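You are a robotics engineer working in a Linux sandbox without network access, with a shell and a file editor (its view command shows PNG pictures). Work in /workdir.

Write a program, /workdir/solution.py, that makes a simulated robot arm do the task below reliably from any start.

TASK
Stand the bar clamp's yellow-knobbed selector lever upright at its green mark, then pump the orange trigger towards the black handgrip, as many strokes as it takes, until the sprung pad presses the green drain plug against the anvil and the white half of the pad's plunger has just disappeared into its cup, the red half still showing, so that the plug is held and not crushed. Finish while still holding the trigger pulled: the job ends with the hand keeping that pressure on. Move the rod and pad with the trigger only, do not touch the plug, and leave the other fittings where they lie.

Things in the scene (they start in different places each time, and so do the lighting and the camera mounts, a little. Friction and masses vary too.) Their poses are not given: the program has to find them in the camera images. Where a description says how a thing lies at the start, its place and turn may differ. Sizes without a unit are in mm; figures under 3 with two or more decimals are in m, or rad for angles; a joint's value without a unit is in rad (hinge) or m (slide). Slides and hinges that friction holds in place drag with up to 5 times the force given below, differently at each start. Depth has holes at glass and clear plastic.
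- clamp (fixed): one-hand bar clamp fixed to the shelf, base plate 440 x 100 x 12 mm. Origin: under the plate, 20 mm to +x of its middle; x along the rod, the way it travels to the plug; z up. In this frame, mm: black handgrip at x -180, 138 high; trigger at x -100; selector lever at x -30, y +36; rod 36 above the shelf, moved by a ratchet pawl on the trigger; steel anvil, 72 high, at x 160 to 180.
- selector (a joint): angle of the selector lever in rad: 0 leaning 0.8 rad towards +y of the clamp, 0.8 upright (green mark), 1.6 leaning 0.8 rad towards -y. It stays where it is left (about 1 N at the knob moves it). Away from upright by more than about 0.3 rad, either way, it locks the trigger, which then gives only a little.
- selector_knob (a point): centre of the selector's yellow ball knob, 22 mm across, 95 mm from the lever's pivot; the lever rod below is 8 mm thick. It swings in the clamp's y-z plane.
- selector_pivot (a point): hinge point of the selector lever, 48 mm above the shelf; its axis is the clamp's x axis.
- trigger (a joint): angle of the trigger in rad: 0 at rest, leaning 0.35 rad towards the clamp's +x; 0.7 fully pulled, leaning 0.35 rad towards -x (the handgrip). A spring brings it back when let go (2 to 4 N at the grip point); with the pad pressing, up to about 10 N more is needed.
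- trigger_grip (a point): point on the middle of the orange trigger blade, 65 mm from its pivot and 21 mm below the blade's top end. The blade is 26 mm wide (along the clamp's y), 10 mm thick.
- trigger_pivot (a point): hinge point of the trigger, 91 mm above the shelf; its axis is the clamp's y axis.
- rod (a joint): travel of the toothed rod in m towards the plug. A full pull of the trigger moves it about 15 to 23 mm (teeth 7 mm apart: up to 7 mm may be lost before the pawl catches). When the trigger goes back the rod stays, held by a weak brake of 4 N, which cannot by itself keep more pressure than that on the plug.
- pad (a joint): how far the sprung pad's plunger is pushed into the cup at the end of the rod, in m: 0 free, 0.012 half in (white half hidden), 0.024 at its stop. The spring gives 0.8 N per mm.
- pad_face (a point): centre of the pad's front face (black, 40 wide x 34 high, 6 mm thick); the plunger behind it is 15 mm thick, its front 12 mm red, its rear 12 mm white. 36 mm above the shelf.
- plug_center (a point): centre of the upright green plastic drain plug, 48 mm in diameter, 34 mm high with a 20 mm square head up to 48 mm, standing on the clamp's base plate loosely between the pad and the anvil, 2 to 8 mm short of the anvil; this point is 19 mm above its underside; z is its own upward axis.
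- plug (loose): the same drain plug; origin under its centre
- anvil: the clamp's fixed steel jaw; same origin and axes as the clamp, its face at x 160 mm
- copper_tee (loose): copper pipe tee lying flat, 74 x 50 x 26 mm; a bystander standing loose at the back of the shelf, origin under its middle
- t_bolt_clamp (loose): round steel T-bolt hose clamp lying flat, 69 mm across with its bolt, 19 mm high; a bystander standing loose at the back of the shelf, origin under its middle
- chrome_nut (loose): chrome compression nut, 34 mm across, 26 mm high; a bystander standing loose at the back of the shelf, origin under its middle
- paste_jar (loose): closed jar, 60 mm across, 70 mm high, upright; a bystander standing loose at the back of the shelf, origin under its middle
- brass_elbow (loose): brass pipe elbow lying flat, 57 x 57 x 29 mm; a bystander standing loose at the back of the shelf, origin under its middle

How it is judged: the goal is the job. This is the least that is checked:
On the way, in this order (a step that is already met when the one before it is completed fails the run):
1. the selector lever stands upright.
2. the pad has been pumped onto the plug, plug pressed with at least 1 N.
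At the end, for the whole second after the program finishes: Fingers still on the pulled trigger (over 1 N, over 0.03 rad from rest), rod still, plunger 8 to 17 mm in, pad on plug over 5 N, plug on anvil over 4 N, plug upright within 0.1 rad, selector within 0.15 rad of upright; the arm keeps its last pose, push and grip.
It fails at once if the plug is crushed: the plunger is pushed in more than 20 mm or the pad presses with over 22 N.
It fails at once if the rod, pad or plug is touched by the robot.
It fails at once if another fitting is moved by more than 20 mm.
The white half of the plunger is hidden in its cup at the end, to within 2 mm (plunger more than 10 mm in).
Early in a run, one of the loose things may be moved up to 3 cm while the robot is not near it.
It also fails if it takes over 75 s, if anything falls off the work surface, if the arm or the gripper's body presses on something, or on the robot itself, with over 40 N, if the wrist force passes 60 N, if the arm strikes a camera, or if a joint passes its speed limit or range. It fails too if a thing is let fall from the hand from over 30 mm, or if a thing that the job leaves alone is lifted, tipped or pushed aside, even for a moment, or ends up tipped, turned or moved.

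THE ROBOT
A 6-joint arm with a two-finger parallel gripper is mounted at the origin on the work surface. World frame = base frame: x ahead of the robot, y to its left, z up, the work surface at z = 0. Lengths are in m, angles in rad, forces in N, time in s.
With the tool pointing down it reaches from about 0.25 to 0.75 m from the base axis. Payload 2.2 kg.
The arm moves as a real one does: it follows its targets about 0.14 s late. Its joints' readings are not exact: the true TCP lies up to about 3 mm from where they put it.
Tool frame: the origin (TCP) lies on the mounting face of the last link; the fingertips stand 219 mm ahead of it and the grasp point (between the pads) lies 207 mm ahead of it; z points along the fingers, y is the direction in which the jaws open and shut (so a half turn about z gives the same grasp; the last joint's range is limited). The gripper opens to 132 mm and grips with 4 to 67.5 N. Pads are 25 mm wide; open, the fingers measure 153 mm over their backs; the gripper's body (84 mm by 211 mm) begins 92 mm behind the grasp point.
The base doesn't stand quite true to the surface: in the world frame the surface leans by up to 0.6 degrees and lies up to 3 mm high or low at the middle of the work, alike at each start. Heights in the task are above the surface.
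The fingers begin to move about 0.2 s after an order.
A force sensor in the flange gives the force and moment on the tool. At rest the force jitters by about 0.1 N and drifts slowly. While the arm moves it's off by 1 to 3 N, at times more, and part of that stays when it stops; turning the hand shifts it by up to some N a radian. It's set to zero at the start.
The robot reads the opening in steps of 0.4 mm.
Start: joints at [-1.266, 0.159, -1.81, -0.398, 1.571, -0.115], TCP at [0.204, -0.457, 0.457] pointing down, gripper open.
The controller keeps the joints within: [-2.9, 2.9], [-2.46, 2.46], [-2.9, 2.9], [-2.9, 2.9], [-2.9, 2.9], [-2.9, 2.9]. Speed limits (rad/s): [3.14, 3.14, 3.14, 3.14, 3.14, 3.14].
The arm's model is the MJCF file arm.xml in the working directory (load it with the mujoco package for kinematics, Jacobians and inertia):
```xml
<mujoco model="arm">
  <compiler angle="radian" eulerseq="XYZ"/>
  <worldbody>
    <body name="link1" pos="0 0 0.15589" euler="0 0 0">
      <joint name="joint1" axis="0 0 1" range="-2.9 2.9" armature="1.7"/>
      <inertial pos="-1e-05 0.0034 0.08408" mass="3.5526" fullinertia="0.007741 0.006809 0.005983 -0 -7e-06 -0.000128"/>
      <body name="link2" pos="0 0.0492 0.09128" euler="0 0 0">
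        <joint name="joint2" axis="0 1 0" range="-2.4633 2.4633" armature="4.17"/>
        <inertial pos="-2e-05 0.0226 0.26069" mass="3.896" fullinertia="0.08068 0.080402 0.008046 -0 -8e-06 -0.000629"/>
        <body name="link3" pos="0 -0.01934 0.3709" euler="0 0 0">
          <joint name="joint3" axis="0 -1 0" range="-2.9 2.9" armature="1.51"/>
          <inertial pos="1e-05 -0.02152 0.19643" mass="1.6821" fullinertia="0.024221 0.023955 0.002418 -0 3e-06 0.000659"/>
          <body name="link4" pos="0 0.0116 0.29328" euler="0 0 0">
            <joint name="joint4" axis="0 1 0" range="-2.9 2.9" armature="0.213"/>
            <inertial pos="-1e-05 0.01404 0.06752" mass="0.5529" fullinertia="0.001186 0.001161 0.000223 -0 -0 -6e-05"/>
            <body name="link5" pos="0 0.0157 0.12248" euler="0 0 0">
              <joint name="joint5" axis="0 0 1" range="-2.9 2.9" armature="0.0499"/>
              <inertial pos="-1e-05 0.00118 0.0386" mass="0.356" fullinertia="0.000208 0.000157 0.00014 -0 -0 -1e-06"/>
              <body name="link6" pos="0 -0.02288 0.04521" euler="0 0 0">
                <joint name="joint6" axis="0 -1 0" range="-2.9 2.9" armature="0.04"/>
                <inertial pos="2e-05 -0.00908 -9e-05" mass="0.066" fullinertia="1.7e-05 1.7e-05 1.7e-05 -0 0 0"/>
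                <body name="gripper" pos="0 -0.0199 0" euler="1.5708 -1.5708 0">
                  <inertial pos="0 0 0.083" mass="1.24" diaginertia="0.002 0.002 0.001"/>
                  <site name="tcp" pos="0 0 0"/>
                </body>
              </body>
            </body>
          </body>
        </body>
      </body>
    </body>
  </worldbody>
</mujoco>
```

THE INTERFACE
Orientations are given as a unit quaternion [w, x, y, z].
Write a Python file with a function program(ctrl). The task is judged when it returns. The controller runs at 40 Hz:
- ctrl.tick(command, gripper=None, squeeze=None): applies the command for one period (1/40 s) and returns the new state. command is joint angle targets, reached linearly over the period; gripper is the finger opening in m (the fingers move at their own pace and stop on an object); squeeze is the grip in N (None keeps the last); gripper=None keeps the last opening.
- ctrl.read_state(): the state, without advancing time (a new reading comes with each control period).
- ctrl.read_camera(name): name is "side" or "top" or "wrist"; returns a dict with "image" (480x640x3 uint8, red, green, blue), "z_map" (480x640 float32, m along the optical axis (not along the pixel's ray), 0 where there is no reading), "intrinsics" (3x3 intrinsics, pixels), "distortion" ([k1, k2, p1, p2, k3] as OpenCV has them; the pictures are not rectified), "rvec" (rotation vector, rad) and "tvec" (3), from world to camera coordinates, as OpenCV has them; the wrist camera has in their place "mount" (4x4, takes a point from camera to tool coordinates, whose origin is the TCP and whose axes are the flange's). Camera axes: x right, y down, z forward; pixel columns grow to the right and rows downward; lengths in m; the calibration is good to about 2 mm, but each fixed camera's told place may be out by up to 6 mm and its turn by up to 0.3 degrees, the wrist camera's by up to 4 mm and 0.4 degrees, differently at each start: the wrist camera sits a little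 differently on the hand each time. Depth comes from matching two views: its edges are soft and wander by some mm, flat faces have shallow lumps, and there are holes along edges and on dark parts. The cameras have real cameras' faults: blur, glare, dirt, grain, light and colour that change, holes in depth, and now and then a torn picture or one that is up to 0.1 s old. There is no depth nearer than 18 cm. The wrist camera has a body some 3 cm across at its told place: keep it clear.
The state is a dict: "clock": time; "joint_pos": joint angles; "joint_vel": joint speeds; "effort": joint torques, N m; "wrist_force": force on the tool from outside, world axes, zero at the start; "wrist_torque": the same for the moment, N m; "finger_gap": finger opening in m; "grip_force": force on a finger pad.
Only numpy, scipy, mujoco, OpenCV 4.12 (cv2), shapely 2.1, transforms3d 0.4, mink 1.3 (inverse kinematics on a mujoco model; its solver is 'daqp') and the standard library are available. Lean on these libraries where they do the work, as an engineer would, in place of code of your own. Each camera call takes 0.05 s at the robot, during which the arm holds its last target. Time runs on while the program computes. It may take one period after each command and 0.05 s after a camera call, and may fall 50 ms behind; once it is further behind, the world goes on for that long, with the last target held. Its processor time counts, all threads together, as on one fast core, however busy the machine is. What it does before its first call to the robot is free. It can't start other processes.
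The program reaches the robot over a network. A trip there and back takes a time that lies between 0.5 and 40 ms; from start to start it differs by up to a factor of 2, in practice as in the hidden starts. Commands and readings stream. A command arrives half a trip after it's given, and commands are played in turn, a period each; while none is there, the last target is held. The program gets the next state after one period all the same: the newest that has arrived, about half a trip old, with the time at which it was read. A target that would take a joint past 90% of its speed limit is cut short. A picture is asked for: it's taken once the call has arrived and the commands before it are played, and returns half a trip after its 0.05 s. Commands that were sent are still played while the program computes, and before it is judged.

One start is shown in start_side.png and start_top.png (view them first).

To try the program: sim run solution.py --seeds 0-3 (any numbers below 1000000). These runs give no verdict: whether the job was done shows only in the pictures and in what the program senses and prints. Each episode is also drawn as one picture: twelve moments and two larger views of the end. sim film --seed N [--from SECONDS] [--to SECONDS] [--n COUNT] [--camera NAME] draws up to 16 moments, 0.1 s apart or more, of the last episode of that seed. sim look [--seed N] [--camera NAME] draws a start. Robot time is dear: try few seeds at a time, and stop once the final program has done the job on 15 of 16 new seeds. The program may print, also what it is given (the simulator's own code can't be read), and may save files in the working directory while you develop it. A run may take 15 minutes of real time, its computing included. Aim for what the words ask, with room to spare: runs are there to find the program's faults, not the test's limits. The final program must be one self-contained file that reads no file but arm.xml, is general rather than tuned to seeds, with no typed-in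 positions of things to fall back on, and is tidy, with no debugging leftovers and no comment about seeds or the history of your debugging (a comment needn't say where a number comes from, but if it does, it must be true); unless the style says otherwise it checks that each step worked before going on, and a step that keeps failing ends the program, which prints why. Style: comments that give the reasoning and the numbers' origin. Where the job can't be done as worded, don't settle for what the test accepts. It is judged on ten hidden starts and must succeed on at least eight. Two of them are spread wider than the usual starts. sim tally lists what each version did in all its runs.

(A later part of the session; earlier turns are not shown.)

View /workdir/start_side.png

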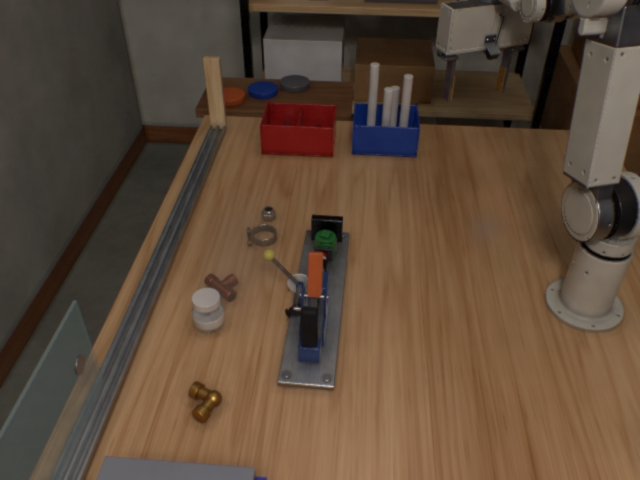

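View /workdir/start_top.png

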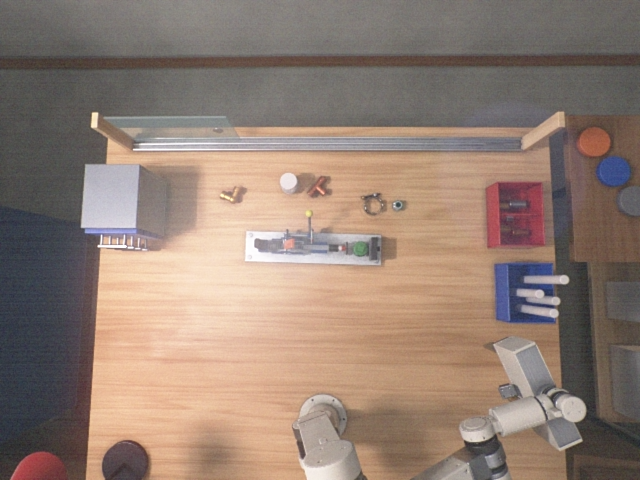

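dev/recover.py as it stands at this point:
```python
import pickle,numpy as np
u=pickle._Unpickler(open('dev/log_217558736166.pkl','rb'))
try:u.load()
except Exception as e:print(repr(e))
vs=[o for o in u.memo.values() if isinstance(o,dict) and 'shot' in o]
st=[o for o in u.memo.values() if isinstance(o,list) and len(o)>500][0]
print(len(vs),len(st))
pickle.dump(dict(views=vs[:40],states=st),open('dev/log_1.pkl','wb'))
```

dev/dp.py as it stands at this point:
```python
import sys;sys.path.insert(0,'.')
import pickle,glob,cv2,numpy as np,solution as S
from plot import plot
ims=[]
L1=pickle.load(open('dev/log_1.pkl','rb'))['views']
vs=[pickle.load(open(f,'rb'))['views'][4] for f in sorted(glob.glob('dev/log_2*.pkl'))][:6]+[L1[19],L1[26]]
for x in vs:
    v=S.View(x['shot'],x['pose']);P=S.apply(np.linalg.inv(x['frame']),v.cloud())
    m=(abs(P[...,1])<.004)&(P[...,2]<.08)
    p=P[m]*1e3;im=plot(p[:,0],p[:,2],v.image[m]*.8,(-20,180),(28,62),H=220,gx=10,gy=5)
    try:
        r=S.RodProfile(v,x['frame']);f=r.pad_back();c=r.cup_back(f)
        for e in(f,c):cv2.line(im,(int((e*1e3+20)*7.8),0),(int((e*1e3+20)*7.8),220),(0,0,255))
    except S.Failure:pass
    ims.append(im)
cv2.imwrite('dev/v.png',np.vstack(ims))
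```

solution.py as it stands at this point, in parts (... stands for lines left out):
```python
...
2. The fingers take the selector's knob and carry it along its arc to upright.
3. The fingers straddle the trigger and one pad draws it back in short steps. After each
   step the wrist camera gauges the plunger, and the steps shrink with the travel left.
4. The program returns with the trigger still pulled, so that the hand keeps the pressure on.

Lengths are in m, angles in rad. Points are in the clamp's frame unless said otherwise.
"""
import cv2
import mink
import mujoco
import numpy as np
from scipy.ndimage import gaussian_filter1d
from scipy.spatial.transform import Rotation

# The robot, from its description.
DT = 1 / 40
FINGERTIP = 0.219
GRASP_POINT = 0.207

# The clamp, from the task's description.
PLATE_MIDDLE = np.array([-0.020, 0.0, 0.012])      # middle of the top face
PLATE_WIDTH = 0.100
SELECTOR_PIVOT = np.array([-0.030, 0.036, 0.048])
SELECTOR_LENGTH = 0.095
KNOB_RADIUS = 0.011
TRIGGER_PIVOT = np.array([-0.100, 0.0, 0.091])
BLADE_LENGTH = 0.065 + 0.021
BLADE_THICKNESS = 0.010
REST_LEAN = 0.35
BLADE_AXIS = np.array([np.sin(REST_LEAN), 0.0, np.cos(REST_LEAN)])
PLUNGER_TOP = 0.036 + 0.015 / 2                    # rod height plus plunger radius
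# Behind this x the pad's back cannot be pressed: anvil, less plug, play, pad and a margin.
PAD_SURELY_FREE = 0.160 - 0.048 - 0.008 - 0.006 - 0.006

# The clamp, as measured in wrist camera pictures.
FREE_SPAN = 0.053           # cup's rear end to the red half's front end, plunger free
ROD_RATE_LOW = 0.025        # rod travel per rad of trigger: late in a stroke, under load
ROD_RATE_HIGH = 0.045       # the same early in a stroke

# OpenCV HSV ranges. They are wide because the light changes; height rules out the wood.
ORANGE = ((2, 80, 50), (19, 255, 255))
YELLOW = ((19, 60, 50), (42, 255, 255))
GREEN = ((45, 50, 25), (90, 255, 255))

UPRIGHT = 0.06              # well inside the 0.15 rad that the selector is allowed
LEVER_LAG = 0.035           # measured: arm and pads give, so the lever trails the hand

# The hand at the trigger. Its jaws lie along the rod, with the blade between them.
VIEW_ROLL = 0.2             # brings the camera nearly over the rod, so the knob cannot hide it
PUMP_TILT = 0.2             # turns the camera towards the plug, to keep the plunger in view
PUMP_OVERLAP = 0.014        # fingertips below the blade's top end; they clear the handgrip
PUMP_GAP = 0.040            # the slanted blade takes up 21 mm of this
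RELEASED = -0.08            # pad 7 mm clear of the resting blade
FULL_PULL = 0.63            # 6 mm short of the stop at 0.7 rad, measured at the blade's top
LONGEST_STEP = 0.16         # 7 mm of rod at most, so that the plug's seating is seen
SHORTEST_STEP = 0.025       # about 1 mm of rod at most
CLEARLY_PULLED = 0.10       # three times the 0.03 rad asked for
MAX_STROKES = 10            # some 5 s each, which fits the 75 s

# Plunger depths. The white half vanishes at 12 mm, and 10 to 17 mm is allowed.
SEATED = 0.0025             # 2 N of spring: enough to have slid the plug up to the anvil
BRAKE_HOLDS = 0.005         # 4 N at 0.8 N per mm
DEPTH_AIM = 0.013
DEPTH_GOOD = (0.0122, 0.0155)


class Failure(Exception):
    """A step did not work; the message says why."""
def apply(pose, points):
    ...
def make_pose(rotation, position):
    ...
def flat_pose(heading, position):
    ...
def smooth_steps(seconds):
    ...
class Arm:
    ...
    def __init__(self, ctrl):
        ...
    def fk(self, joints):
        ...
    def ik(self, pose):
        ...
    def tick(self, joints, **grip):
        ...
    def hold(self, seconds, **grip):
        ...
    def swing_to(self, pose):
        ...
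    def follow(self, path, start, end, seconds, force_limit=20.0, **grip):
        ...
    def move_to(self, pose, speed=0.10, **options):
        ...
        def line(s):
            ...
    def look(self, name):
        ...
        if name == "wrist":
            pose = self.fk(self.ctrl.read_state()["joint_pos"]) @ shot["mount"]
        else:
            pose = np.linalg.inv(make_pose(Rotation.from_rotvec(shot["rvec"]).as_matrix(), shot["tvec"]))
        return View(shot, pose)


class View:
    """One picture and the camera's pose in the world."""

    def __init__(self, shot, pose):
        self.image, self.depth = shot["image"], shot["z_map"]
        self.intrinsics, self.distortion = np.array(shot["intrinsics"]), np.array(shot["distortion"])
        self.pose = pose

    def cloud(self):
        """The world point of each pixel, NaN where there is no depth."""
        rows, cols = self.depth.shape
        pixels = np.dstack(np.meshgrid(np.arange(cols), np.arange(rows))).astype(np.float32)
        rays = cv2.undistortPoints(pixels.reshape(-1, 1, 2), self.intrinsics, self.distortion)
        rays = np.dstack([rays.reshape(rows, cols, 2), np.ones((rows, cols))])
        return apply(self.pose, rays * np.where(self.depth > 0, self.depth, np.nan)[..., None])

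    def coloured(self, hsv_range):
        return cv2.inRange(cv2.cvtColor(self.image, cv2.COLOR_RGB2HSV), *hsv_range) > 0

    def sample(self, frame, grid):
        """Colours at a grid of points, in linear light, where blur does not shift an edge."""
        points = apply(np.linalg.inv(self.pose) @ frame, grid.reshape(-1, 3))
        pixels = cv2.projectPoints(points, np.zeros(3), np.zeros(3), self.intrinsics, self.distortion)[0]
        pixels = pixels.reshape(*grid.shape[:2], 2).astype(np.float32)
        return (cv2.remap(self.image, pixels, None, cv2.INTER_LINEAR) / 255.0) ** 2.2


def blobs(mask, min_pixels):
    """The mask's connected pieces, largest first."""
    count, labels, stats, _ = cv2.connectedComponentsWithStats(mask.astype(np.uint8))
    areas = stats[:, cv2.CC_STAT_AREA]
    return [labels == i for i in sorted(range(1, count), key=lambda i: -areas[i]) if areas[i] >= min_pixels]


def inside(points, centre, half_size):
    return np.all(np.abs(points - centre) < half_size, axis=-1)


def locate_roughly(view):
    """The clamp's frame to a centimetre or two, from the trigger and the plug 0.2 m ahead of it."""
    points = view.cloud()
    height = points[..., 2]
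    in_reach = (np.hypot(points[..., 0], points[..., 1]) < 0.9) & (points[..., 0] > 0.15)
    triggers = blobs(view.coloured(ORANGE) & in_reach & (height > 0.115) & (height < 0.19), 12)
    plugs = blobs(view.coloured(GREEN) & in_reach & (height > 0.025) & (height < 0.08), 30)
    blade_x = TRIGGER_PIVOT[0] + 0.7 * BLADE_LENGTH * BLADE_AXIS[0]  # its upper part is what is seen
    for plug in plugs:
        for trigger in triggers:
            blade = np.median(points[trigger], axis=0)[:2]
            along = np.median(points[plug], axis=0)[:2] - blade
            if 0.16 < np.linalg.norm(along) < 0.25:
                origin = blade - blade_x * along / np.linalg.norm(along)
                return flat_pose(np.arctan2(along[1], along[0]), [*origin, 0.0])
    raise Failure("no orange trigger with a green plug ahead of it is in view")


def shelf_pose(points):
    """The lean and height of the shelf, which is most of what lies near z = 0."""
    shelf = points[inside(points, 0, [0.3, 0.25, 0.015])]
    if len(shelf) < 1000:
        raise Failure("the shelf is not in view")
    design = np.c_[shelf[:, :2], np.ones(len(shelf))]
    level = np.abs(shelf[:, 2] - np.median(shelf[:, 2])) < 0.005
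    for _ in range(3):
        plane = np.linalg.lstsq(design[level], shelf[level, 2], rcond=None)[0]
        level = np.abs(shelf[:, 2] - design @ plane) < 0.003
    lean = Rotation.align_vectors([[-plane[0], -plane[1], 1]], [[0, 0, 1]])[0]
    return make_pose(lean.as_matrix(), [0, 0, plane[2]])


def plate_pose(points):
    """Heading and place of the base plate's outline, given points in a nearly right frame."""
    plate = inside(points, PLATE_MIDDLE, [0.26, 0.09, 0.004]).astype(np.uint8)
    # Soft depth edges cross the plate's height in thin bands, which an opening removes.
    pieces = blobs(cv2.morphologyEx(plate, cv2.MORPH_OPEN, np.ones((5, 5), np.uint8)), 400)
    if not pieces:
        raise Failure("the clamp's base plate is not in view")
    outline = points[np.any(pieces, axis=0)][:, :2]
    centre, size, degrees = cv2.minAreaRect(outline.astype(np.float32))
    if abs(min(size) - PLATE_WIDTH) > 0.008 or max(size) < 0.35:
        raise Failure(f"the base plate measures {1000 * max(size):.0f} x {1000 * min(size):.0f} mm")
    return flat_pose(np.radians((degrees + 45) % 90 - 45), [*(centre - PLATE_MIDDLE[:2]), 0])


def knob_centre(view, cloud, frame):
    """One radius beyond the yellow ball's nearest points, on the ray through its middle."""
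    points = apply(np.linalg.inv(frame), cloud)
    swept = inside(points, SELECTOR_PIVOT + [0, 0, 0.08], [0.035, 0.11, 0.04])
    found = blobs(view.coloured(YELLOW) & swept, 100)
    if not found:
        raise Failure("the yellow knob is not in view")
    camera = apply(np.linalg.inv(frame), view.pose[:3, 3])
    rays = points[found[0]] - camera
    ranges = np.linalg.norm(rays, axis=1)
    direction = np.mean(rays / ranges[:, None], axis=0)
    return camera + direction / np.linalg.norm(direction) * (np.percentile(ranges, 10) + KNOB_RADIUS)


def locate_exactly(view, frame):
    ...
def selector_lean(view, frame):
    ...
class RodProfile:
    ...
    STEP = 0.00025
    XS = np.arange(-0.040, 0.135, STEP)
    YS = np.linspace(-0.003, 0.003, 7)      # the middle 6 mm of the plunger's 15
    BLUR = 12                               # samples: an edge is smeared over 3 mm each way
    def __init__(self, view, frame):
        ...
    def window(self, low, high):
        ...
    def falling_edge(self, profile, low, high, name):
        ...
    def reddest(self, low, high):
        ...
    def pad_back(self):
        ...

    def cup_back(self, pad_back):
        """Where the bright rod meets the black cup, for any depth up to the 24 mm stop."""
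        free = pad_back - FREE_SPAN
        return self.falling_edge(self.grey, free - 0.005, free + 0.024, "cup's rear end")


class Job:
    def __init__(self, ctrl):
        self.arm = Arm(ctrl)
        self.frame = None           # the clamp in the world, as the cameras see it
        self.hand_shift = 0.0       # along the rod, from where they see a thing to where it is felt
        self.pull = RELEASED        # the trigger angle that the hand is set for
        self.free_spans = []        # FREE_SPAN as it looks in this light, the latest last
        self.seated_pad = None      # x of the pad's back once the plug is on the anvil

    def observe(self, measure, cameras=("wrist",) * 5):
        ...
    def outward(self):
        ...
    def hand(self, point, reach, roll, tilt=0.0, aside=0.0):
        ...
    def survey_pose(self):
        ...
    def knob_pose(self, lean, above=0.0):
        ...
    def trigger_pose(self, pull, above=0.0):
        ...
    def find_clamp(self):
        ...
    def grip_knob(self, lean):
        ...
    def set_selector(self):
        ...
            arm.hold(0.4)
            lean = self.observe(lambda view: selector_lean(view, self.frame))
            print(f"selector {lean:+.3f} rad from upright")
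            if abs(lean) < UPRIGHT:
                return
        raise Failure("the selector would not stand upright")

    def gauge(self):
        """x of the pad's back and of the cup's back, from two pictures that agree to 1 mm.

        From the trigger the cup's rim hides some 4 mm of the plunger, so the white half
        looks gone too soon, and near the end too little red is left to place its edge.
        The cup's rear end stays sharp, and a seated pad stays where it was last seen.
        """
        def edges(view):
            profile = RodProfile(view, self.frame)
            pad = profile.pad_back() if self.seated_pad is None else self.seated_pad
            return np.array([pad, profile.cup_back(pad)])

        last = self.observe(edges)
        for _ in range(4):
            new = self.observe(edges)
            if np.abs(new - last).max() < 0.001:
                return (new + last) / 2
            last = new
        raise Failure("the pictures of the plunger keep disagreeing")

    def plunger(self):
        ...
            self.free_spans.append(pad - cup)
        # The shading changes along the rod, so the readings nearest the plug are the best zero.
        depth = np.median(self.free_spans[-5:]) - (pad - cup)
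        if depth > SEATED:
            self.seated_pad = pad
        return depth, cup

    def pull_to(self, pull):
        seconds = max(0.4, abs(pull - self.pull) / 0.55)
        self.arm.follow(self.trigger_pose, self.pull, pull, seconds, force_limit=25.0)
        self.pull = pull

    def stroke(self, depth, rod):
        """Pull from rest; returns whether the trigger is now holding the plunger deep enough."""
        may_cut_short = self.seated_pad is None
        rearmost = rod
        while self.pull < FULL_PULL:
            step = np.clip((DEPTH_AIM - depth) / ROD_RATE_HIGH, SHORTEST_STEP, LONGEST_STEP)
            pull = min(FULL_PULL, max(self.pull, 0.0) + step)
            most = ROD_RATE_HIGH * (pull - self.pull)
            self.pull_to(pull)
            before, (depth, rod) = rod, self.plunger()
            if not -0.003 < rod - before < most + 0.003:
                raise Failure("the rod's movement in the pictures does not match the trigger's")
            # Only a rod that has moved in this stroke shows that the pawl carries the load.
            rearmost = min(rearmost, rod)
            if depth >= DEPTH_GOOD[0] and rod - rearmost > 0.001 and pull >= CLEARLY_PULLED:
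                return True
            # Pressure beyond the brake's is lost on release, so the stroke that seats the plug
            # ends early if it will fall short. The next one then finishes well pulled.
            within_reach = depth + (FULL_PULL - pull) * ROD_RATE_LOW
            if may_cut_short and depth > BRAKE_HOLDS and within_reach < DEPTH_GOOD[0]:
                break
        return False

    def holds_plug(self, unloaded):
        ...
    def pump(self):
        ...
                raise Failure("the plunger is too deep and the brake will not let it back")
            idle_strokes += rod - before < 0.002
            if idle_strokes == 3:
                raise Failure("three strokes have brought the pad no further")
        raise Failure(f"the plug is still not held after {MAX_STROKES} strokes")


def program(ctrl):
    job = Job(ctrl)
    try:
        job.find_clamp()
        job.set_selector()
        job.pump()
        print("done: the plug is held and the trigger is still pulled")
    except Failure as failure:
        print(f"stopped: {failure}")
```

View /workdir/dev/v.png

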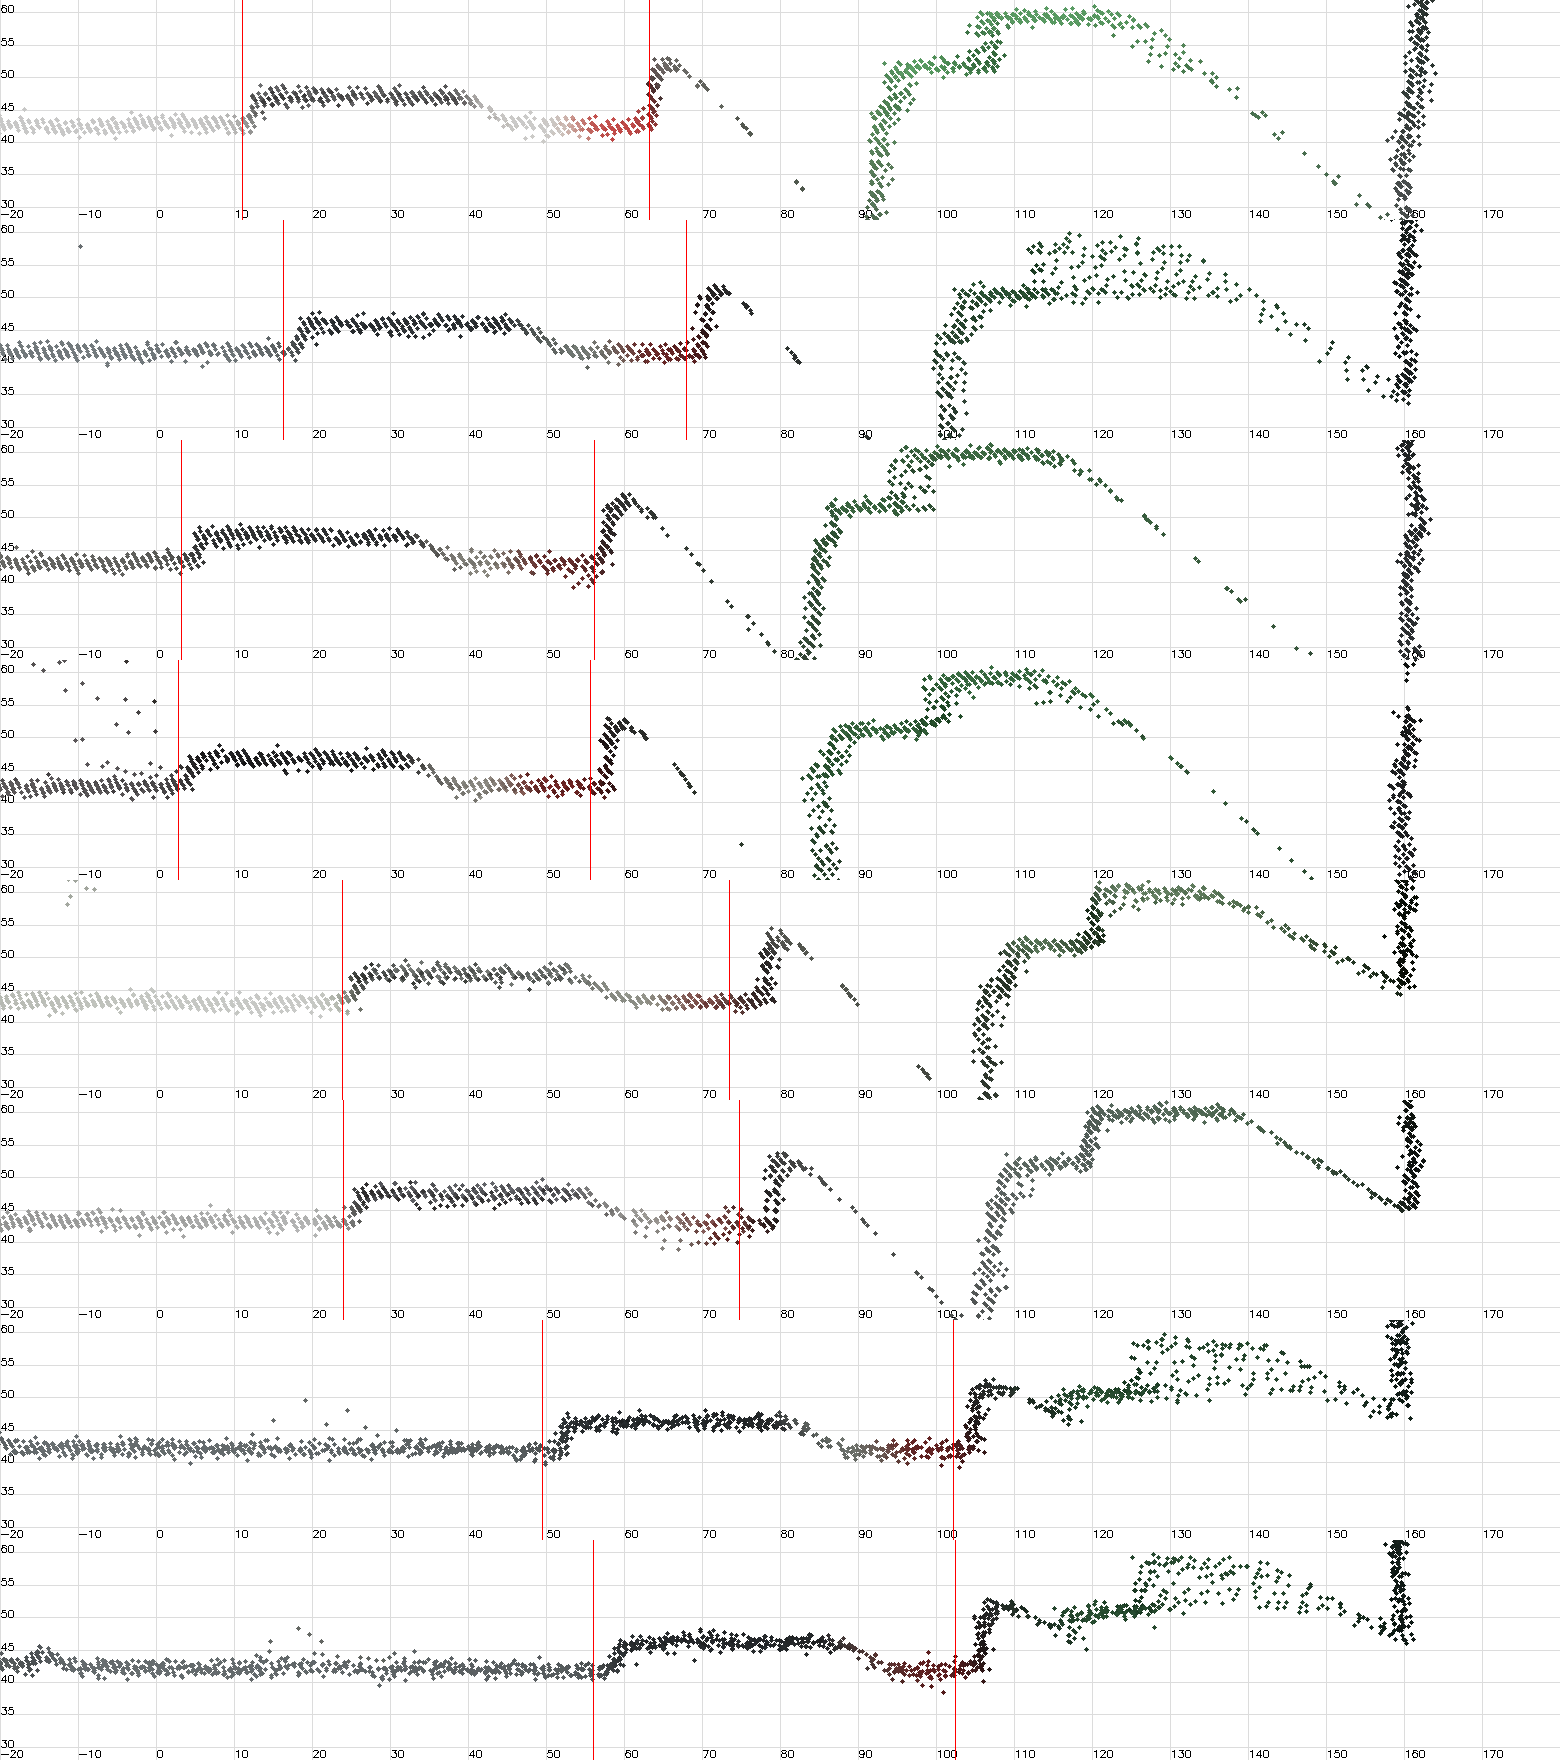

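```bash
cd /workdir; cp solution.py dev/rgbsol.py; python - <<'E'
s=open('solution.py').read()
def rep(a,b):
    global s
    assert s.count(a)==1,a
    s=s.replace(a,b)
def cut(a,b,new):
    global s
    i=s.index(a);j=s.index(b,i);s=s[:i]+new+s[j:]
rep("""Lengths are in m, angles""","""Close up, everything is measured in the depth map, which lens dirt and glare do not spoil.
Lengths are in m, angles""")
rep("from scipy.ndimage import gaussian_filter1d\n","from scipy.optimize import least_squares\n")
rep("import Rotation\n","import Rotation\nfrom scipy.special import expit\n")
cut("PLUNGER_TOP =","ROD_RATE_LOW",'''ROD_HEIGHT = 0.036
ANVIL_FACE = 0.160
PAD_TO_ANVIL = 0.006 + 0.048                       # from the pad's back, with the plug between

# The clamp, as measured with the wrist camera.
ROD_TOP = 0.043
CUP_STEP = 0.0045           # how far the cup stands above the rod
FREE_SPAN = 0.053           # cup's back to pad's back, plunger free
''')
rep("YELLOW = ((19, 60, 50), (42, 255, 255))\n","")
rep("LONGEST_STEP = 0.16         # 7 mm of rod at most, so that the plug's seating is seen","LONGEST_STEP = 0.16         # 7 mm of rod at most")
rep("SEATED = 0.0025             # 2 N of spring: enough to have slid the plug up to the anvil\n","SEATED = 0.0025             # 2 N of spring: the plug has slid up to the anvil\n")
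cut("        self.image, self.depth = shot","    def coloured",'''        self.image, self.depth = shot["image"], shot["z_map"]
        self.rays = pixel_rays(self.depth.shape, tuple(np.ravel(shot["intrinsics"])), tuple(shot["distortion"]))
        self.pose = pose

    def points(self, frame):
        """The point of each pixel in the given frame, NaN where there is no depth."""
        depth = np.where(self.depth > 0, self.depth, np.nan)
        return apply(np.linalg.inv(frame) @ self.pose, self.rays * depth[..., None])

''')
rep('class View:','''@cache
def pixel_rays(shape, intrinsics, distortion):
    """Each pixel's ray at unit depth, with the lens distortion taken out."""
    pixels = np.dstack(np.meshgrid(np.arange(shape[1]), np.arange(shape[0]))).astype(np.float32)
    rays = cv2.undistortPoints(pixels.reshape(-1, 1, 2), np.reshape(intrinsics, (3, 3)), np.array(distortion))
    return np.dstack([rays.reshape(*shape, 2), np.ones(shape)])


class View:''')
rep('import cv2\n','from functools import cache\n\nimport cv2\n')
cut("\n    def sample(self","\n\ndef blobs","")
rep('''def inside(points, centre, half_size):
    return np.all(np.abs(points - centre) < half_size, axis=-1)
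''','''def solid(mask):
    """Soft depth edges cross any height in thin bands of pixels, which an opening removes."""
    return cv2.morphologyEx(mask.astype(np.uint8), cv2.MORPH_OPEN, np.ones((5, 5), np.uint8))


def inside(points, centre, half_size):
    x, y, z = (np.abs(points[..., i] - centre[i]) < half_size[i] for i in range(3))
    return x & y & z
''')
rep("points = view.cloud()\n    height","points = view.points(np.eye(4))\n    height")
rep("inside(points, 0, [0.3, 0.25, 0.015])","inside(points, [0, 0, 0], [0.3, 0.25, 0.015])")
cut("    plate = inside(points, PLATE_MIDDLE","    if not pieces","    pieces = blobs(solid(inside(points, PLATE_MIDDLE, [0.26, 0.09, 0.004])), 400)\n")
cut("def knob_centre(","class Job:",'''def knob_centre(points):
    """Fit the ball to what lies on the lever's arc, beyond the end of its stalk."""
    lever = points - SELECTOR_PIVOT
    radius = np.hypot(lever[..., 1], lever[..., 2])
    on_arc = (np.abs(radius - SELECTOR_LENGTH - 0.004) < KNOB_RADIUS) & (np.abs(lever[..., 0]) < 0.025)
    found = blobs(solid(on_arc & (lever[..., 2] > 0.05)), 100)
    if not found:
        raise Failure("the selector's knob is not in view")
    ball = points[found[0]]
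    cap = ball[ball[:, 2] > np.percentile(ball[:, 2], 40)]      # the rim is smeared downwards
    fit = least_squares(lambda centre: np.linalg.norm(cap - centre, axis=1) - KNOB_RADIUS,
                        cap.mean(axis=0) - [0, 0, KNOB_RADIUS], loss="soft_l1", f_scale=0.001, x_scale=0.001)
    if np.median(np.abs(fit.fun)) > 0.0015:
        raise Failure("the thing on the selector's arc is not a ball")
    return fit.x


def locate_exactly(view, frame):
    """Refine the frame from fixed parts only, as the loose plug need not be on the rod's axis."""
    frame = frame @ shelf_pose(view.points(frame)[::4, ::4])
    frame = frame @ plate_pose(view.points(frame))
    # The anvil and the handgrip partly hide the plate's ends, so the knob's plane gives x.
    frame = frame @ flat_pose(0, [knob_centre(view.points(frame))[0] - SELECTOR_PIVOT[0], 0, 0])

    points = view.points(frame)
    expected = TRIGGER_PIVOT + BLADE_LENGTH * BLADE_AXIS
    top = points[inside(points, expected, [0.02, 0.025, 0.005])]
    if len(top) < 50 or np.linalg.norm(np.median(top, axis=0) - expected) > 0.007:
        raise Failure("the trigger's top is not where the plate and the knob put it")
    return frame


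def selector_lean(view, frame):
    """The lever's angle from upright, positive towards +y."""
    lever = knob_centre(view.points(frame)) - SELECTOR_PIVOT
    if abs(np.linalg.norm(lever) - SELECTOR_LENGTH) > 0.008:
        raise Failure("the knob is not on the selector's arc")
    return np.arctan2(lever[1], lever[2])


def first_face(xs, name):
    """x of the rearmost upright face: the first place where points crowd within 3 mm of x."""
    xs = np.sort(xs)
    crowded = np.searchsorted(xs, xs + 0.003) - np.arange(len(xs)) >= 40
    if not crowded.any():
        raise Failure(f"the {name} cannot be made out")
    face = xs[np.argmax(crowded)] + 0.003
    for _ in range(3):
        face = np.median(xs[np.abs(xs - face) < 0.003])
    return face


def cup_back(points, pad):
    """x of the step up from the rod's top to the cup's.

    However deep the plunger is, the stretch from 66 to 26 mm behind the pad holds this step
    and nothing else, as the cup is 30 mm long and the free plunger 24 mm.
    """
    x, _, z = points[inside(points, [pad - 0.046, 0, ROD_TOP + CUP_STEP / 2], [0.020, 0.004, 0.007])].T
    if len(x) < 100:
        raise Failure("rod and cup are not in view")

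    def misfit(step):
        place, base, rise = step
        return base + rise * expit((x - place) / 0.0007) - z

    places = np.arange(x.min(), x.max(), 0.001)
    guess = min(places, key=lambda place: np.var(misfit([place, ROD_TOP, CUP_STEP])))
    fit = least_squares(misfit, [guess, ROD_TOP, CUP_STEP], loss="soft_l1", f_scale=0.001, x_scale=0.001)
    if abs(fit.x[2] - CUP_STEP) > 0.002:
        raise Failure("the cup's back cannot be made out")
    return fit.x[0]


def clamp_gaps(view, frame):
    """Cup's back to pad's back, and pad's back to anvil.

    Both are differences within one picture, so the arm's give under load drops out. The white
    half itself is no guide from the trigger: the cup's rim hides it some 4 mm too soon.
    """
    points = view.points(frame)
    points = points[inside(points, [0.07, 0, 0.045], [0.12, 0.03, 0.025])]
    x, y, z = points.T
    # The pad's back shows on both sides of the 23 mm cup, ahead of the rod's guide.
    wings = (np.abs(np.abs(y) - 0.015) < 0.003) & (np.abs(z - ROD_HEIGHT) < 0.013) & (x > 0.03)
    pad = first_face(x[wings], "pad")
    anvil = first_face(x[(np.abs(x - ANVIL_FACE) < 0.008) & (z > 0.055)], "anvil")  # over the plug
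    return np.array([pad - cup_back(points, pad), anvil - pad])


''')
rep('''        self.free_spans = []        # FREE_SPAN as it looks in this light, the latest last
        self.seated_pad = None      # x of the pad's back once the plug is on the anvil
''','''        self.free_spans = []        # readings of FREE_SPAN, which zero the plunger's gauge
''')
cut("    def gauge(self):","    def pull_to",'''    def gauge(self, pictures=3):
        """The plunger's depth and the pad's distance from pressing, once the arm is at rest."""
        self.arm.hold(0.3)
        readings = [self.observe(lambda view: clamp_gaps(view, self.frame)) for _ in range(pictures)]
        span, to_anvil = np.median(readings, axis=0)
        slack = to_anvil - PAD_TO_ANVIL
        if not self.free_spans and abs(span - FREE_SPAN) > 0.003:
            raise Failure(f"cup and free plunger measure {1000 * span:.0f} mm")
        # The plug slides easily, so the plunger stays free until the slack is gone.
        if not self.free_spans or slack > 0.004:
            self.free_spans.append(span)
        return np.median(self.free_spans) - span, slack

''')
cut("    def stroke(self","def program(ctrl)",'''    def stroke(self, depth, slack):
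        """Pull from rest; returns whether the trigger is now holding the plunger deep enough."""
        may_cut_short = depth < SEATED
        shallowest = depth
        while self.pull < FULL_PULL:
            step = np.clip((DEPTH_AIM - depth) / ROD_RATE_HIGH, SHORTEST_STEP, LONGEST_STEP)
            pull = min(FULL_PULL, max(self.pull, 0.0) + step)
            most = ROD_RATE_HIGH * (pull - self.pull)
            self.pull_to(pull)
            before = depth - slack      # the rod's place, pressing or not
            depth, slack = self.gauge()
            if not -0.004 < depth - slack - before < most + 0.004:
                raise Failure("the rod's movement in the pictures does not match the trigger's")
            # Only a rod that has moved in this stroke shows that the pawl carries the load.
            shallowest = min(shallowest, depth)
            if depth >= max(DEPTH_GOOD[0], shallowest + 0.0015) and pull >= CLEARLY_PULLED:
                return True
            # Pressure beyond the brake's is lost on release, so the stroke that seats the plug
            # ends early if it will fall short. The next one then finishes well pulled.
            within_reach = depth + (FULL_PULL - pull) * ROD_RATE_LOW
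            if may_cut_short and depth > BRAKE_HOLDS and within_reach < DEPTH_GOOD[0]:
                break
        return False

    def holds_plug(self, unloaded):
        """After a second's rest: plug on the anvil, depth right, finger bearing on the trigger."""
        push = (self.arm.hold(1.0) - unloaded) @ self.frame[:3, 0]
        depth, slack = self.gauge(pictures=5)
        print(f"plunger {1000 * depth:.1f} mm in, pad {1000 * (slack + PAD_TO_ANVIL):.1f} mm from the anvil, "
              f"trigger at {self.pull:.2f} rad with {push:.1f} N")
        if abs(slack) > 0.004:
            raise Failure("the plug does not stand squarely between pad and anvil")
        # The depth gets 1 mm of grace for the gauge's noise; the push must exceed the sensor's 3 N.
        return DEPTH_GOOD[0] - 0.001 < depth < DEPTH_GOOD[1] and push > 3.0

    def pump(self):
        arm = self.arm
        # A firm squeeze setting keeps the trigger from forcing the open jaws wider.
        arm.move_to(self.trigger_pose(RELEASED, above=0.04), gripper=PUMP_GAP, squeeze=60.0)
        arm.hold(0.3)
        arm.move_to(self.trigger_pose(RELEASED), speed=0.05, force_limit=10.0)
        unloaded = arm.hold(0.4)
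        depth, slack = self.gauge()

        idle_strokes = 0
        for _ in range(MAX_STROKES):
            if self.stroke(depth, slack) and self.holds_plug(unloaded):
                return
            self.pull_to(RELEASED)
            before = depth - slack
            depth, slack = self.gauge()
            if depth > DEPTH_GOOD[1]:
                raise Failure("the plunger is too deep and the brake will not let it back")
            idle_strokes += depth - slack - before < 0.002
            if idle_strokes == 3:
                raise Failure("three strokes have brought the pad no further")
        raise Failure(f"the plug is still not held after {MAX_STROKES} strokes")


''')
open('solution.py','w').write(s)
E
cat > dev/off2.py <<'E'
import sys;sys.path.insert(0,'.')
import pickle,glob,time,numpy as np,solution as S,rgbsol as R
np.set_printoptions(precision=1,suppress=True)
for f in ['dev/log_1.pkl']+sorted(glob.glob('dev/log_2*.pkl')):
    V=pickle.load(open(f,'rb'))['views'];print(f)
    v=S.View(V[1]['shot'],V[1]['pose']);F=S.locate_exactly(v,V[1]['frame']);print('  dF',(np.linalg.inv(V[2]['frame'])@F)[:3,3]*1e3)
    for i in(2,3):
        x=V[i];r=R.View(x['shot'],x['pose']);v=S.View(x['shot'],x['pose'])
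        print('  knob',S.knob_centre(v.points(x['frame']))*1e3,R.knob_centre(r,r.cloud(),x['frame'])*1e3)
    for x in V[4:]:
        if x['shot']['z_map'] is not None:
            t=time.time();print('  gaps',S.clamp_gaps(S.View(x['shot'],x['pose']),x['frame'])*1e3,round(time.time()-t,3))
E
python dev/off2.py
```

```text
dev/log_1.pkl
  dF [ 0.3 -0.   0. ]
  knob [-29.2  96.1 120.5] [-29.7  95.7 120. ]
  knob [-29.8  40.1 142.4] [-29.9  40.1 141.9]
  gaps [52.3 88.9] 0.03
  gaps [52.  89.4] 0.031
  gaps [52.1 68.5] 0.029
  gaps [52.7 53.9] 0.027
  gaps [45.7 54.2] 0.03
  gaps [45.5 54.5] 0.028
dev/log_217961024915.pkl
  dF [ 0.5  0.  -0. ]
  knob [-29.9  78.8 133.2] [-29.9  79.1 132.8]
  knob [-29.9  39.3 143.3] [-30.1  39.6 142.7]
  gaps [52.1 96.8] 0.018
dev/log_217964135992.pkl
  dF [0.6 0.  0. ]
  knob [-29.6  96.1 120.5] [-30.2  95.7 119.8]
  knob [-29.6  41.4 142.3] [-30.   41.5 141.8]
  gaps [52.7 88.9] 0.027
dev/log_217967123126.pkl
  dF [0.5 0.  0. ]
  knob [-29.7  79.4 132. ] [-30.   79.7 131.8]
  knob [-30.2  38.6 142.7] [-29.8  38.5 142.3]
  gaps [ 52.8 102.7] 0.022
dev/log_217970923542.pkl
  dF [-0. -0.  0.]
  knob [-29.2  85.1 129.4] [-29.8  85.2 128.9]
  knob [-29.3  39.4 142.5] [-29.3  39.8 142.2]
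  gaps [ 54.2 102. ] 0.015
dev/log_218403988217.pkl
  dF [-0.3  0.  -0. ]
  knob [-30.2  95.5 121.8] [-30.1  95.2 121.1]
  knob [-30.7  36.8 142.7] [-30.8  36.6 142.3]
  gaps [52.3 81.8] 0.018
dev/log_218415637802.pkl
  dF [-0. -0.  0.]
  knob [-30.8  88.  127.8] [-31.   87.7 127.3]
  knob [-29.8  38.8 142.9] [-30.2  39.  142.5]
  gaps [52.8 81.7] 0.027
dev/log_218420723423.pkl
  dF [0.1 0.  0. ]
  knob [-29.5  90.4 124.9] [-29.9  90.7 124.5]
  knob [-30.6  35.2 142.4] [-30.7  34.9 142. ]
  gaps [ 52.8 102.7] 0.028
```

```bash
cd /workdir; mkdir -p dev/old; mv dev/log_*.pkl dev/old/; cat > dev/mk.sh <<'E'
#!/bin/bash
cat /workdir/solution.py > /workdir/dev/rec.py
cat >> /workdir/dev/rec.py <<'P'

import pickle, time
_program=program; _look=Arm.look; _init=Job.__init__
LOG={'states':[],'views':[]}; JOB=[]; TR=[]; RAW=[]
def _ji(s,c): _init(s,c); JOB.append(s)
Job.__init__=_ji
_vi=View.__init__
def _v(s,shot,pose): _vi(s,shot,pose); s.shot=shot
View.__init__=_v
def _l(s,n):
    v=_look(s,n); j=JOB[0]
    if len(LOG['views'])<5 or LOG['views'][-1]['pull']!=j.pull or LOG['views'][-1]['state']['clock']<s.state['clock']-1.2:
      LOG['views'].append(dict(name=n,shot=v.shot,pose=v.pose,frame=j.frame,pull=j.pull,state=s.state))
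    return v
Arm.look=_l
_cg=clamp_gaps
def clamp_gaps(v,f):
    r=_cg(v,f); RAW.append(r); return r
_pl=Job.gauge
def _p(s,**k):
    RAW.clear(); d,r=_pl(s,**k); TR.append('%.2f: d%.1f s%.1f g%.1f '%(s.pull,d*1e3,r*1e3,s.arm.state['grip_force'])+str((np.array(RAW)[:,0]*1e3).round(1))); return d,r
Job.gauge=_p
_fi=Failure.__init__
def _f(s,m): _fi(s,m); print('  (failure raised: %s)'%m)
Failure.__init__=_f
def program(ctrl):
    try: _program(ctrl)
    finally:
        j=JOB[0]; print(' | '.join(TR))
        name='/workdir/dev/log_%d.pkl'%(time.time_ns()//1000%10**12); print(name)
        LOG['views']=LOG['views'][:6]+LOG['views'][6:][-21:]
        pickle.dump(LOG,open(name,'wb'))
P
E
dev/mk.sh; sim run dev/rec.py --seeds 100,101,102,104 | tee dev/out.txt
cat > dev/cmp.py <<'E'
import sys;sys.path.insert(0,'.')
import pickle,re,numpy as np,solution as S,rgbsol as R
for f in re.findall(r'/workdir/dev/log_\d+.pkl',open('dev/out.txt').read()):
    o=[]
    for x in pickle.load(open(f,'rb'))['views'][4:]:
        try:
            g=S.clamp_gaps(S.View(x['shot'],x['pose']),x['frame']);c=.16-g.sum();p=R.RodProfile(R.View(x['shot'],x['pose']),x['frame'])
            o.append('%.1f(%+.1f)'%(c*1e3,(p.cup_back(c+.048)-c)*1e3))
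        except Exception as e:o.append('-')
    print(' '.join(o))
E
python dev/cmp.py
```

```text
seed 100: ran (42.51 s, 0.17 s of it while the program computed)
  peaks (forces smoothed over 0.04 s; joint_speed as a share of its limit): {'wrist_N': 17.44, 'joint_speed': 0.37}
  printed:
    selector +0.005 rad from upright
    plunger 11.9 mm in, pad 53.9 mm from the anvil, trigger at 0.44 rad with 9.5 N
    done: the plug is held and the trigger is still pulled
    -0.08: d0.0 s48.8 g0.0 [52.9 52.  53. ] | 0.16: d0.3 s47.3 g2.5 [52.6 52.4 52. ] | 0.32: d0.0 s40.6 g3.0 [52.9 52.2 52.6] | 0.48: d-0.2 s33.7 g2.5 [52.8 53.7 53. ] | 0.63: d0.0 s29.5 g2.9 [52.7 53.3 52.6] | -0.08: d0.6 s30.3 g0.0 [52.1 51.5 52. ] | 0.16: d-0.3 s30.1 g0.5 [53.  52.4 53.1] | 0.32: d-0.2 s25.0 g2.5 [53.2 52.9 53. ] | 0.48: d0.0 s19.8 g2.5 [52.7 53.  52.6] | 0.63: d0.5 s15.5 g2.9 [52.2 52.3 52.3] | -0.08: d-0.3 s15.6 g0.0 [52.6 53.  53.2] | 0.16: d-0.3 s14.9 g0.5 [53.1 53.3 53. ] | 0.32: d-0.1 s11.7 g2.5 [53.1 53.  52.9] | 0.48: d0.6 s6.2 g2.5 [51.7 52.7 52.2] | 0.63: d0.1 s1.7 g2.9 [53.  52.6 52.8] | -0.08: d0.0 s1.3 g0.0 [52.8 52.6 52.9] | 0.16: d0.4 s2.0 g0.5 [52.4 53.6 52.1] | 0.32: d2.5 s0.3 g2.7 [49.9 50.3 50.4] | 0.48: d7.3 s0.4 g3.4 [46.5 45.5 45.5] | -0.08: d6.6 s-0.8 g0.0 [46.1 46.3 46.5] | 0.14: d7.2 s-0.2 g0.5 [45.4 45.6 45.6] | 0.27: d7.4 s0.3 g3.1 [45.6 45.4 45.2] | 0.40: d11.1 s0.3 g3.9 [42.  41.7 41.7] | 0.44: d12.5 s-0.1 g4.0 [40.2 40.4 40.8] | 0.44: d11.9 s-0.1 g4.0 [40.7 41.2 41.5 40.9 40.3]
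    /workdir/dev/log_218722374443.pkl
seed 101: ran (31.94 s, 0.12 s of it while the program computed)
  peaks (forces smoothed over 0.04 s; joint_speed as a share of its limit): {'wrist_N': 18.76, 'joint_speed': 0.36}
  printed:
    selector -0.005 rad from upright
    plunger 12.4 mm in, pad 53.6 mm from the anvil, trigger at 0.46 rad with 12.0 N
    done: the plug is held and the trigger is still pulled
    -0.08: d0.0 s27.7 g0.0 [53.3 52.4 52.4] | 0.16: d-0.0 s26.4 g4.4 [52.2 52.9 52.5] | 0.32: d0.4 s19.8 g4.7 [52.  52.8 51.4] | 0.48: d-0.0 s13.2 g4.1 [52.9 52.4 51.8] | 0.63: d-1.4 s8.2 g3.5 [53.8 53.5 54.2] | -0.08: d0.0 s8.3 g0.0 [52.4 52.7 52.2] | 0.16: d-0.0 s8.9 g1.8 [52.3 52.5 53. ] | 0.32: d0.0 s5.1 g5.0 [52.4 51.7 52.4] | 0.48: d0.4 s-0.7 g4.3 [51.2 52.  52.9] | 0.63: d4.7 s0.2 g4.1 [47.1 47.7 48. ] | -0.08: d5.6 s-0.1 g0.0 [46.9 46.6 46.9] | 0.16: d6.5 s0.9 g1.9 [46.4 45.9 45.9] | 0.30: d8.2 s0.2 g6.9 [44.6 44.2 44.1] | 0.41: d10.7 s0.1 g6.9 [41.7 41.3 41.7] | 0.46: d12.3 s-0.4 g6.7 [39.5 41.  40.2] | 0.46: d12.4 s-0.4 g6.7 [40.  39.4 40.4 40.3 40.1]
    /workdir/dev/log_218695750429.pkl
seed 102: ran (32.71 s, 0.17 s of it while the program computed)
  peaks (forces smoothed over 0.04 s; joint_speed as a share of its limit): {'wrist_N': 15.96, 'joint_speed': 0.37}
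  printed:
    selector +0.021 rad from upright
    plunger 12.4 mm in, pad 53.2 mm from the anvil, trigger at 0.40 rad with 11.5 N
    done: the plug is held and the trigger is still pulled
    -0.08: d0.0 s29.3 g0.0 [51.9 52.1 52.7] | 0.16: d-0.7 s25.4 g4.8 [53.5 53.8 53.2] | 0.32: d-0.1 s17.6 g4.5 [53.2 54.  53.6] | 0.48: d0.2 s11.9 g3.9 [52.7 53.1 53.4] | 0.63: d0.0 s8.1 g3.8 [53.3 53.2 52.3] | -0.08: d-0.4 s7.7 g0.0 [53.5 53.8 54. ] | 0.16: d0.0 s7.9 g1.5 [52.3 53.5 53.6] | 0.32: d0.1 s2.9 g4.7 [53.  53.4 54. ] | 0.48: d2.1 s-0.1 g4.2 [50.8 51.4 51.4] | 0.63: d7.3 s0.6 g4.6 [46.4 46.1 45.2] | -0.08: d6.6 s-0.1 g0.0 [47.8 46.2 46.9] | 0.14: d6.7 s-0.3 g1.6 [46.8 46.7 46.5] | 0.28: d9.1 s-0.8 g6.8 [44.4 44.4 45.1] | 0.37: d11.4 s-1.0 g6.6 [42.1 41.6 42.6] | 0.40: d12.5 s-0.5 g6.6 [41.4 41.  40.6] | 0.40: d12.4 s-0.8 g6.6 [41.1 41.7 41.2 40.8 40.8]
    /workdir/dev/log_218702394563.pkl
seed 104: ran (32.32 s, 0.19 s of it while the program computed)
  peaks (forces smoothed over 0.04 s; joint_speed as a share of its limit): {'wrist_N': 15.6, 'joint_speed': 0.37}
  printed:
    selector +0.028 rad from upright
    plunger 13.1 mm in, pad 53.7 mm from the anvil, trigger at 0.40 rad with 8.8 N
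    done: the plug is held and the trigger is still pulled
    -0.08: d0.0 s27.9 g0.0 [52.5 52.1 51.8] | 0.16: d-0.3 s24.5 g2.0 [52.7 51.8 52.7] | 0.32: d-0.4 s17.4 g2.3 [53.1 52.8 53.2] | 0.48: d-0.3 s11.7 g2.2 [53.7 53.2 52.9] | 0.63: d-0.3 s7.1 g2.2 [53.  53.5 53.4] | -0.08: d-0.1 s6.6 g0.0 [53.3 52.6 53.4] | 0.16: d0.2 s6.4 g1.6 [51.8 53.5 52.9] | 0.32: d0.8 s2.8 g2.7 [52.3 52.3 52.6] | 0.48: d2.7 s-0.0 g2.7 [50.  50.4 51. ] | 0.63: d5.8 s-0.1 g3.1 [47.1 47.3 47.3] | -0.08: d4.3 s-0.4 g0.0 [48.4 49.  48.9] | 0.16: d4.5 s-0.6 g1.9 [48.4 48.7 48.6] | 0.32: d9.4 s-0.4 g5.1 [44.1 43.7 43.4] | 0.40: d12.8 s-0.5 g5.2 [40.8 40.3 40.2] | 0.40: d13.1 s-0.3 g5.2 [40.3 39.9 39.8 40.  40.5]
    /workdir/dev/log_218693088863.pkl
seed 100 drawn, picture: /workdir/pics/film_25_100.png
seed 101 drawn, picture: /workdir/pics/film_25_101.png
seed 102 drawn, picture: /workdir/pics/film_25_102.png
seed 104 drawn, picture: /workdir/pics/film_25_104.png
4 run
4.4(-3.0) 5.8(-2.3) 24.0(-4.7) 24.0(-3.7) 22.7(-3.1) 27.8(-4.2) 33.5(-4.4) 38.4(-5.6) 37.8(-3.5) 37.4(-3.5) 41.4(-3.8) 47.9(-5.5) - 51.9(-4.2) 51.6(-3.9) 55.8(-5.2) 59.8(-4.3) 60.4(-4.2) 60.9(-4.7) 60.2(-4.7) 63.7(-4.0) 65.3(-4.5) 65.4(-4.5)
24.9(-1.2) 27.3(-1.8) 34.2(-1.0) 39.9(-0.2) 44.5(-0.4) 45.1(-1.2) 44.8(-1.0) 48.6(-0.6) 55.3(-1.1) 58.7(-0.5) 59.3(-0.9) 58.7(-0.8) 61.2(-0.6) 64.2(+0.3) 66.9(-0.4) 66.4(+0.2)
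24.3(-1.4) 27.1(-0.3) 34.4(-0.3) 41.5(-1.1) 44.7(-0.1) 44.5(+0.0) 45.5(-1.4) 50.1(-0.8) 55.4(-0.6) 59.0(+0.2) 58.2(+0.2) 59.3(-0.9) 62.5(-1.4) 64.9(-0.6) 65.5(+0.0) 65.9(-0.4)
25.7(-1.3) 29.0(-2.5) 35.5(-1.0) 40.6(-0.4) 45.9(-1.5) 46.1(-1.7) 47.1(-2.5) 50.9(-2.2) 55.9(-2.0) 58.9(-1.2) 57.9(-2.2) 57.8(-2.1) 62.6(-1.3) 65.7(-1.5) 66.0(-1.9)
```

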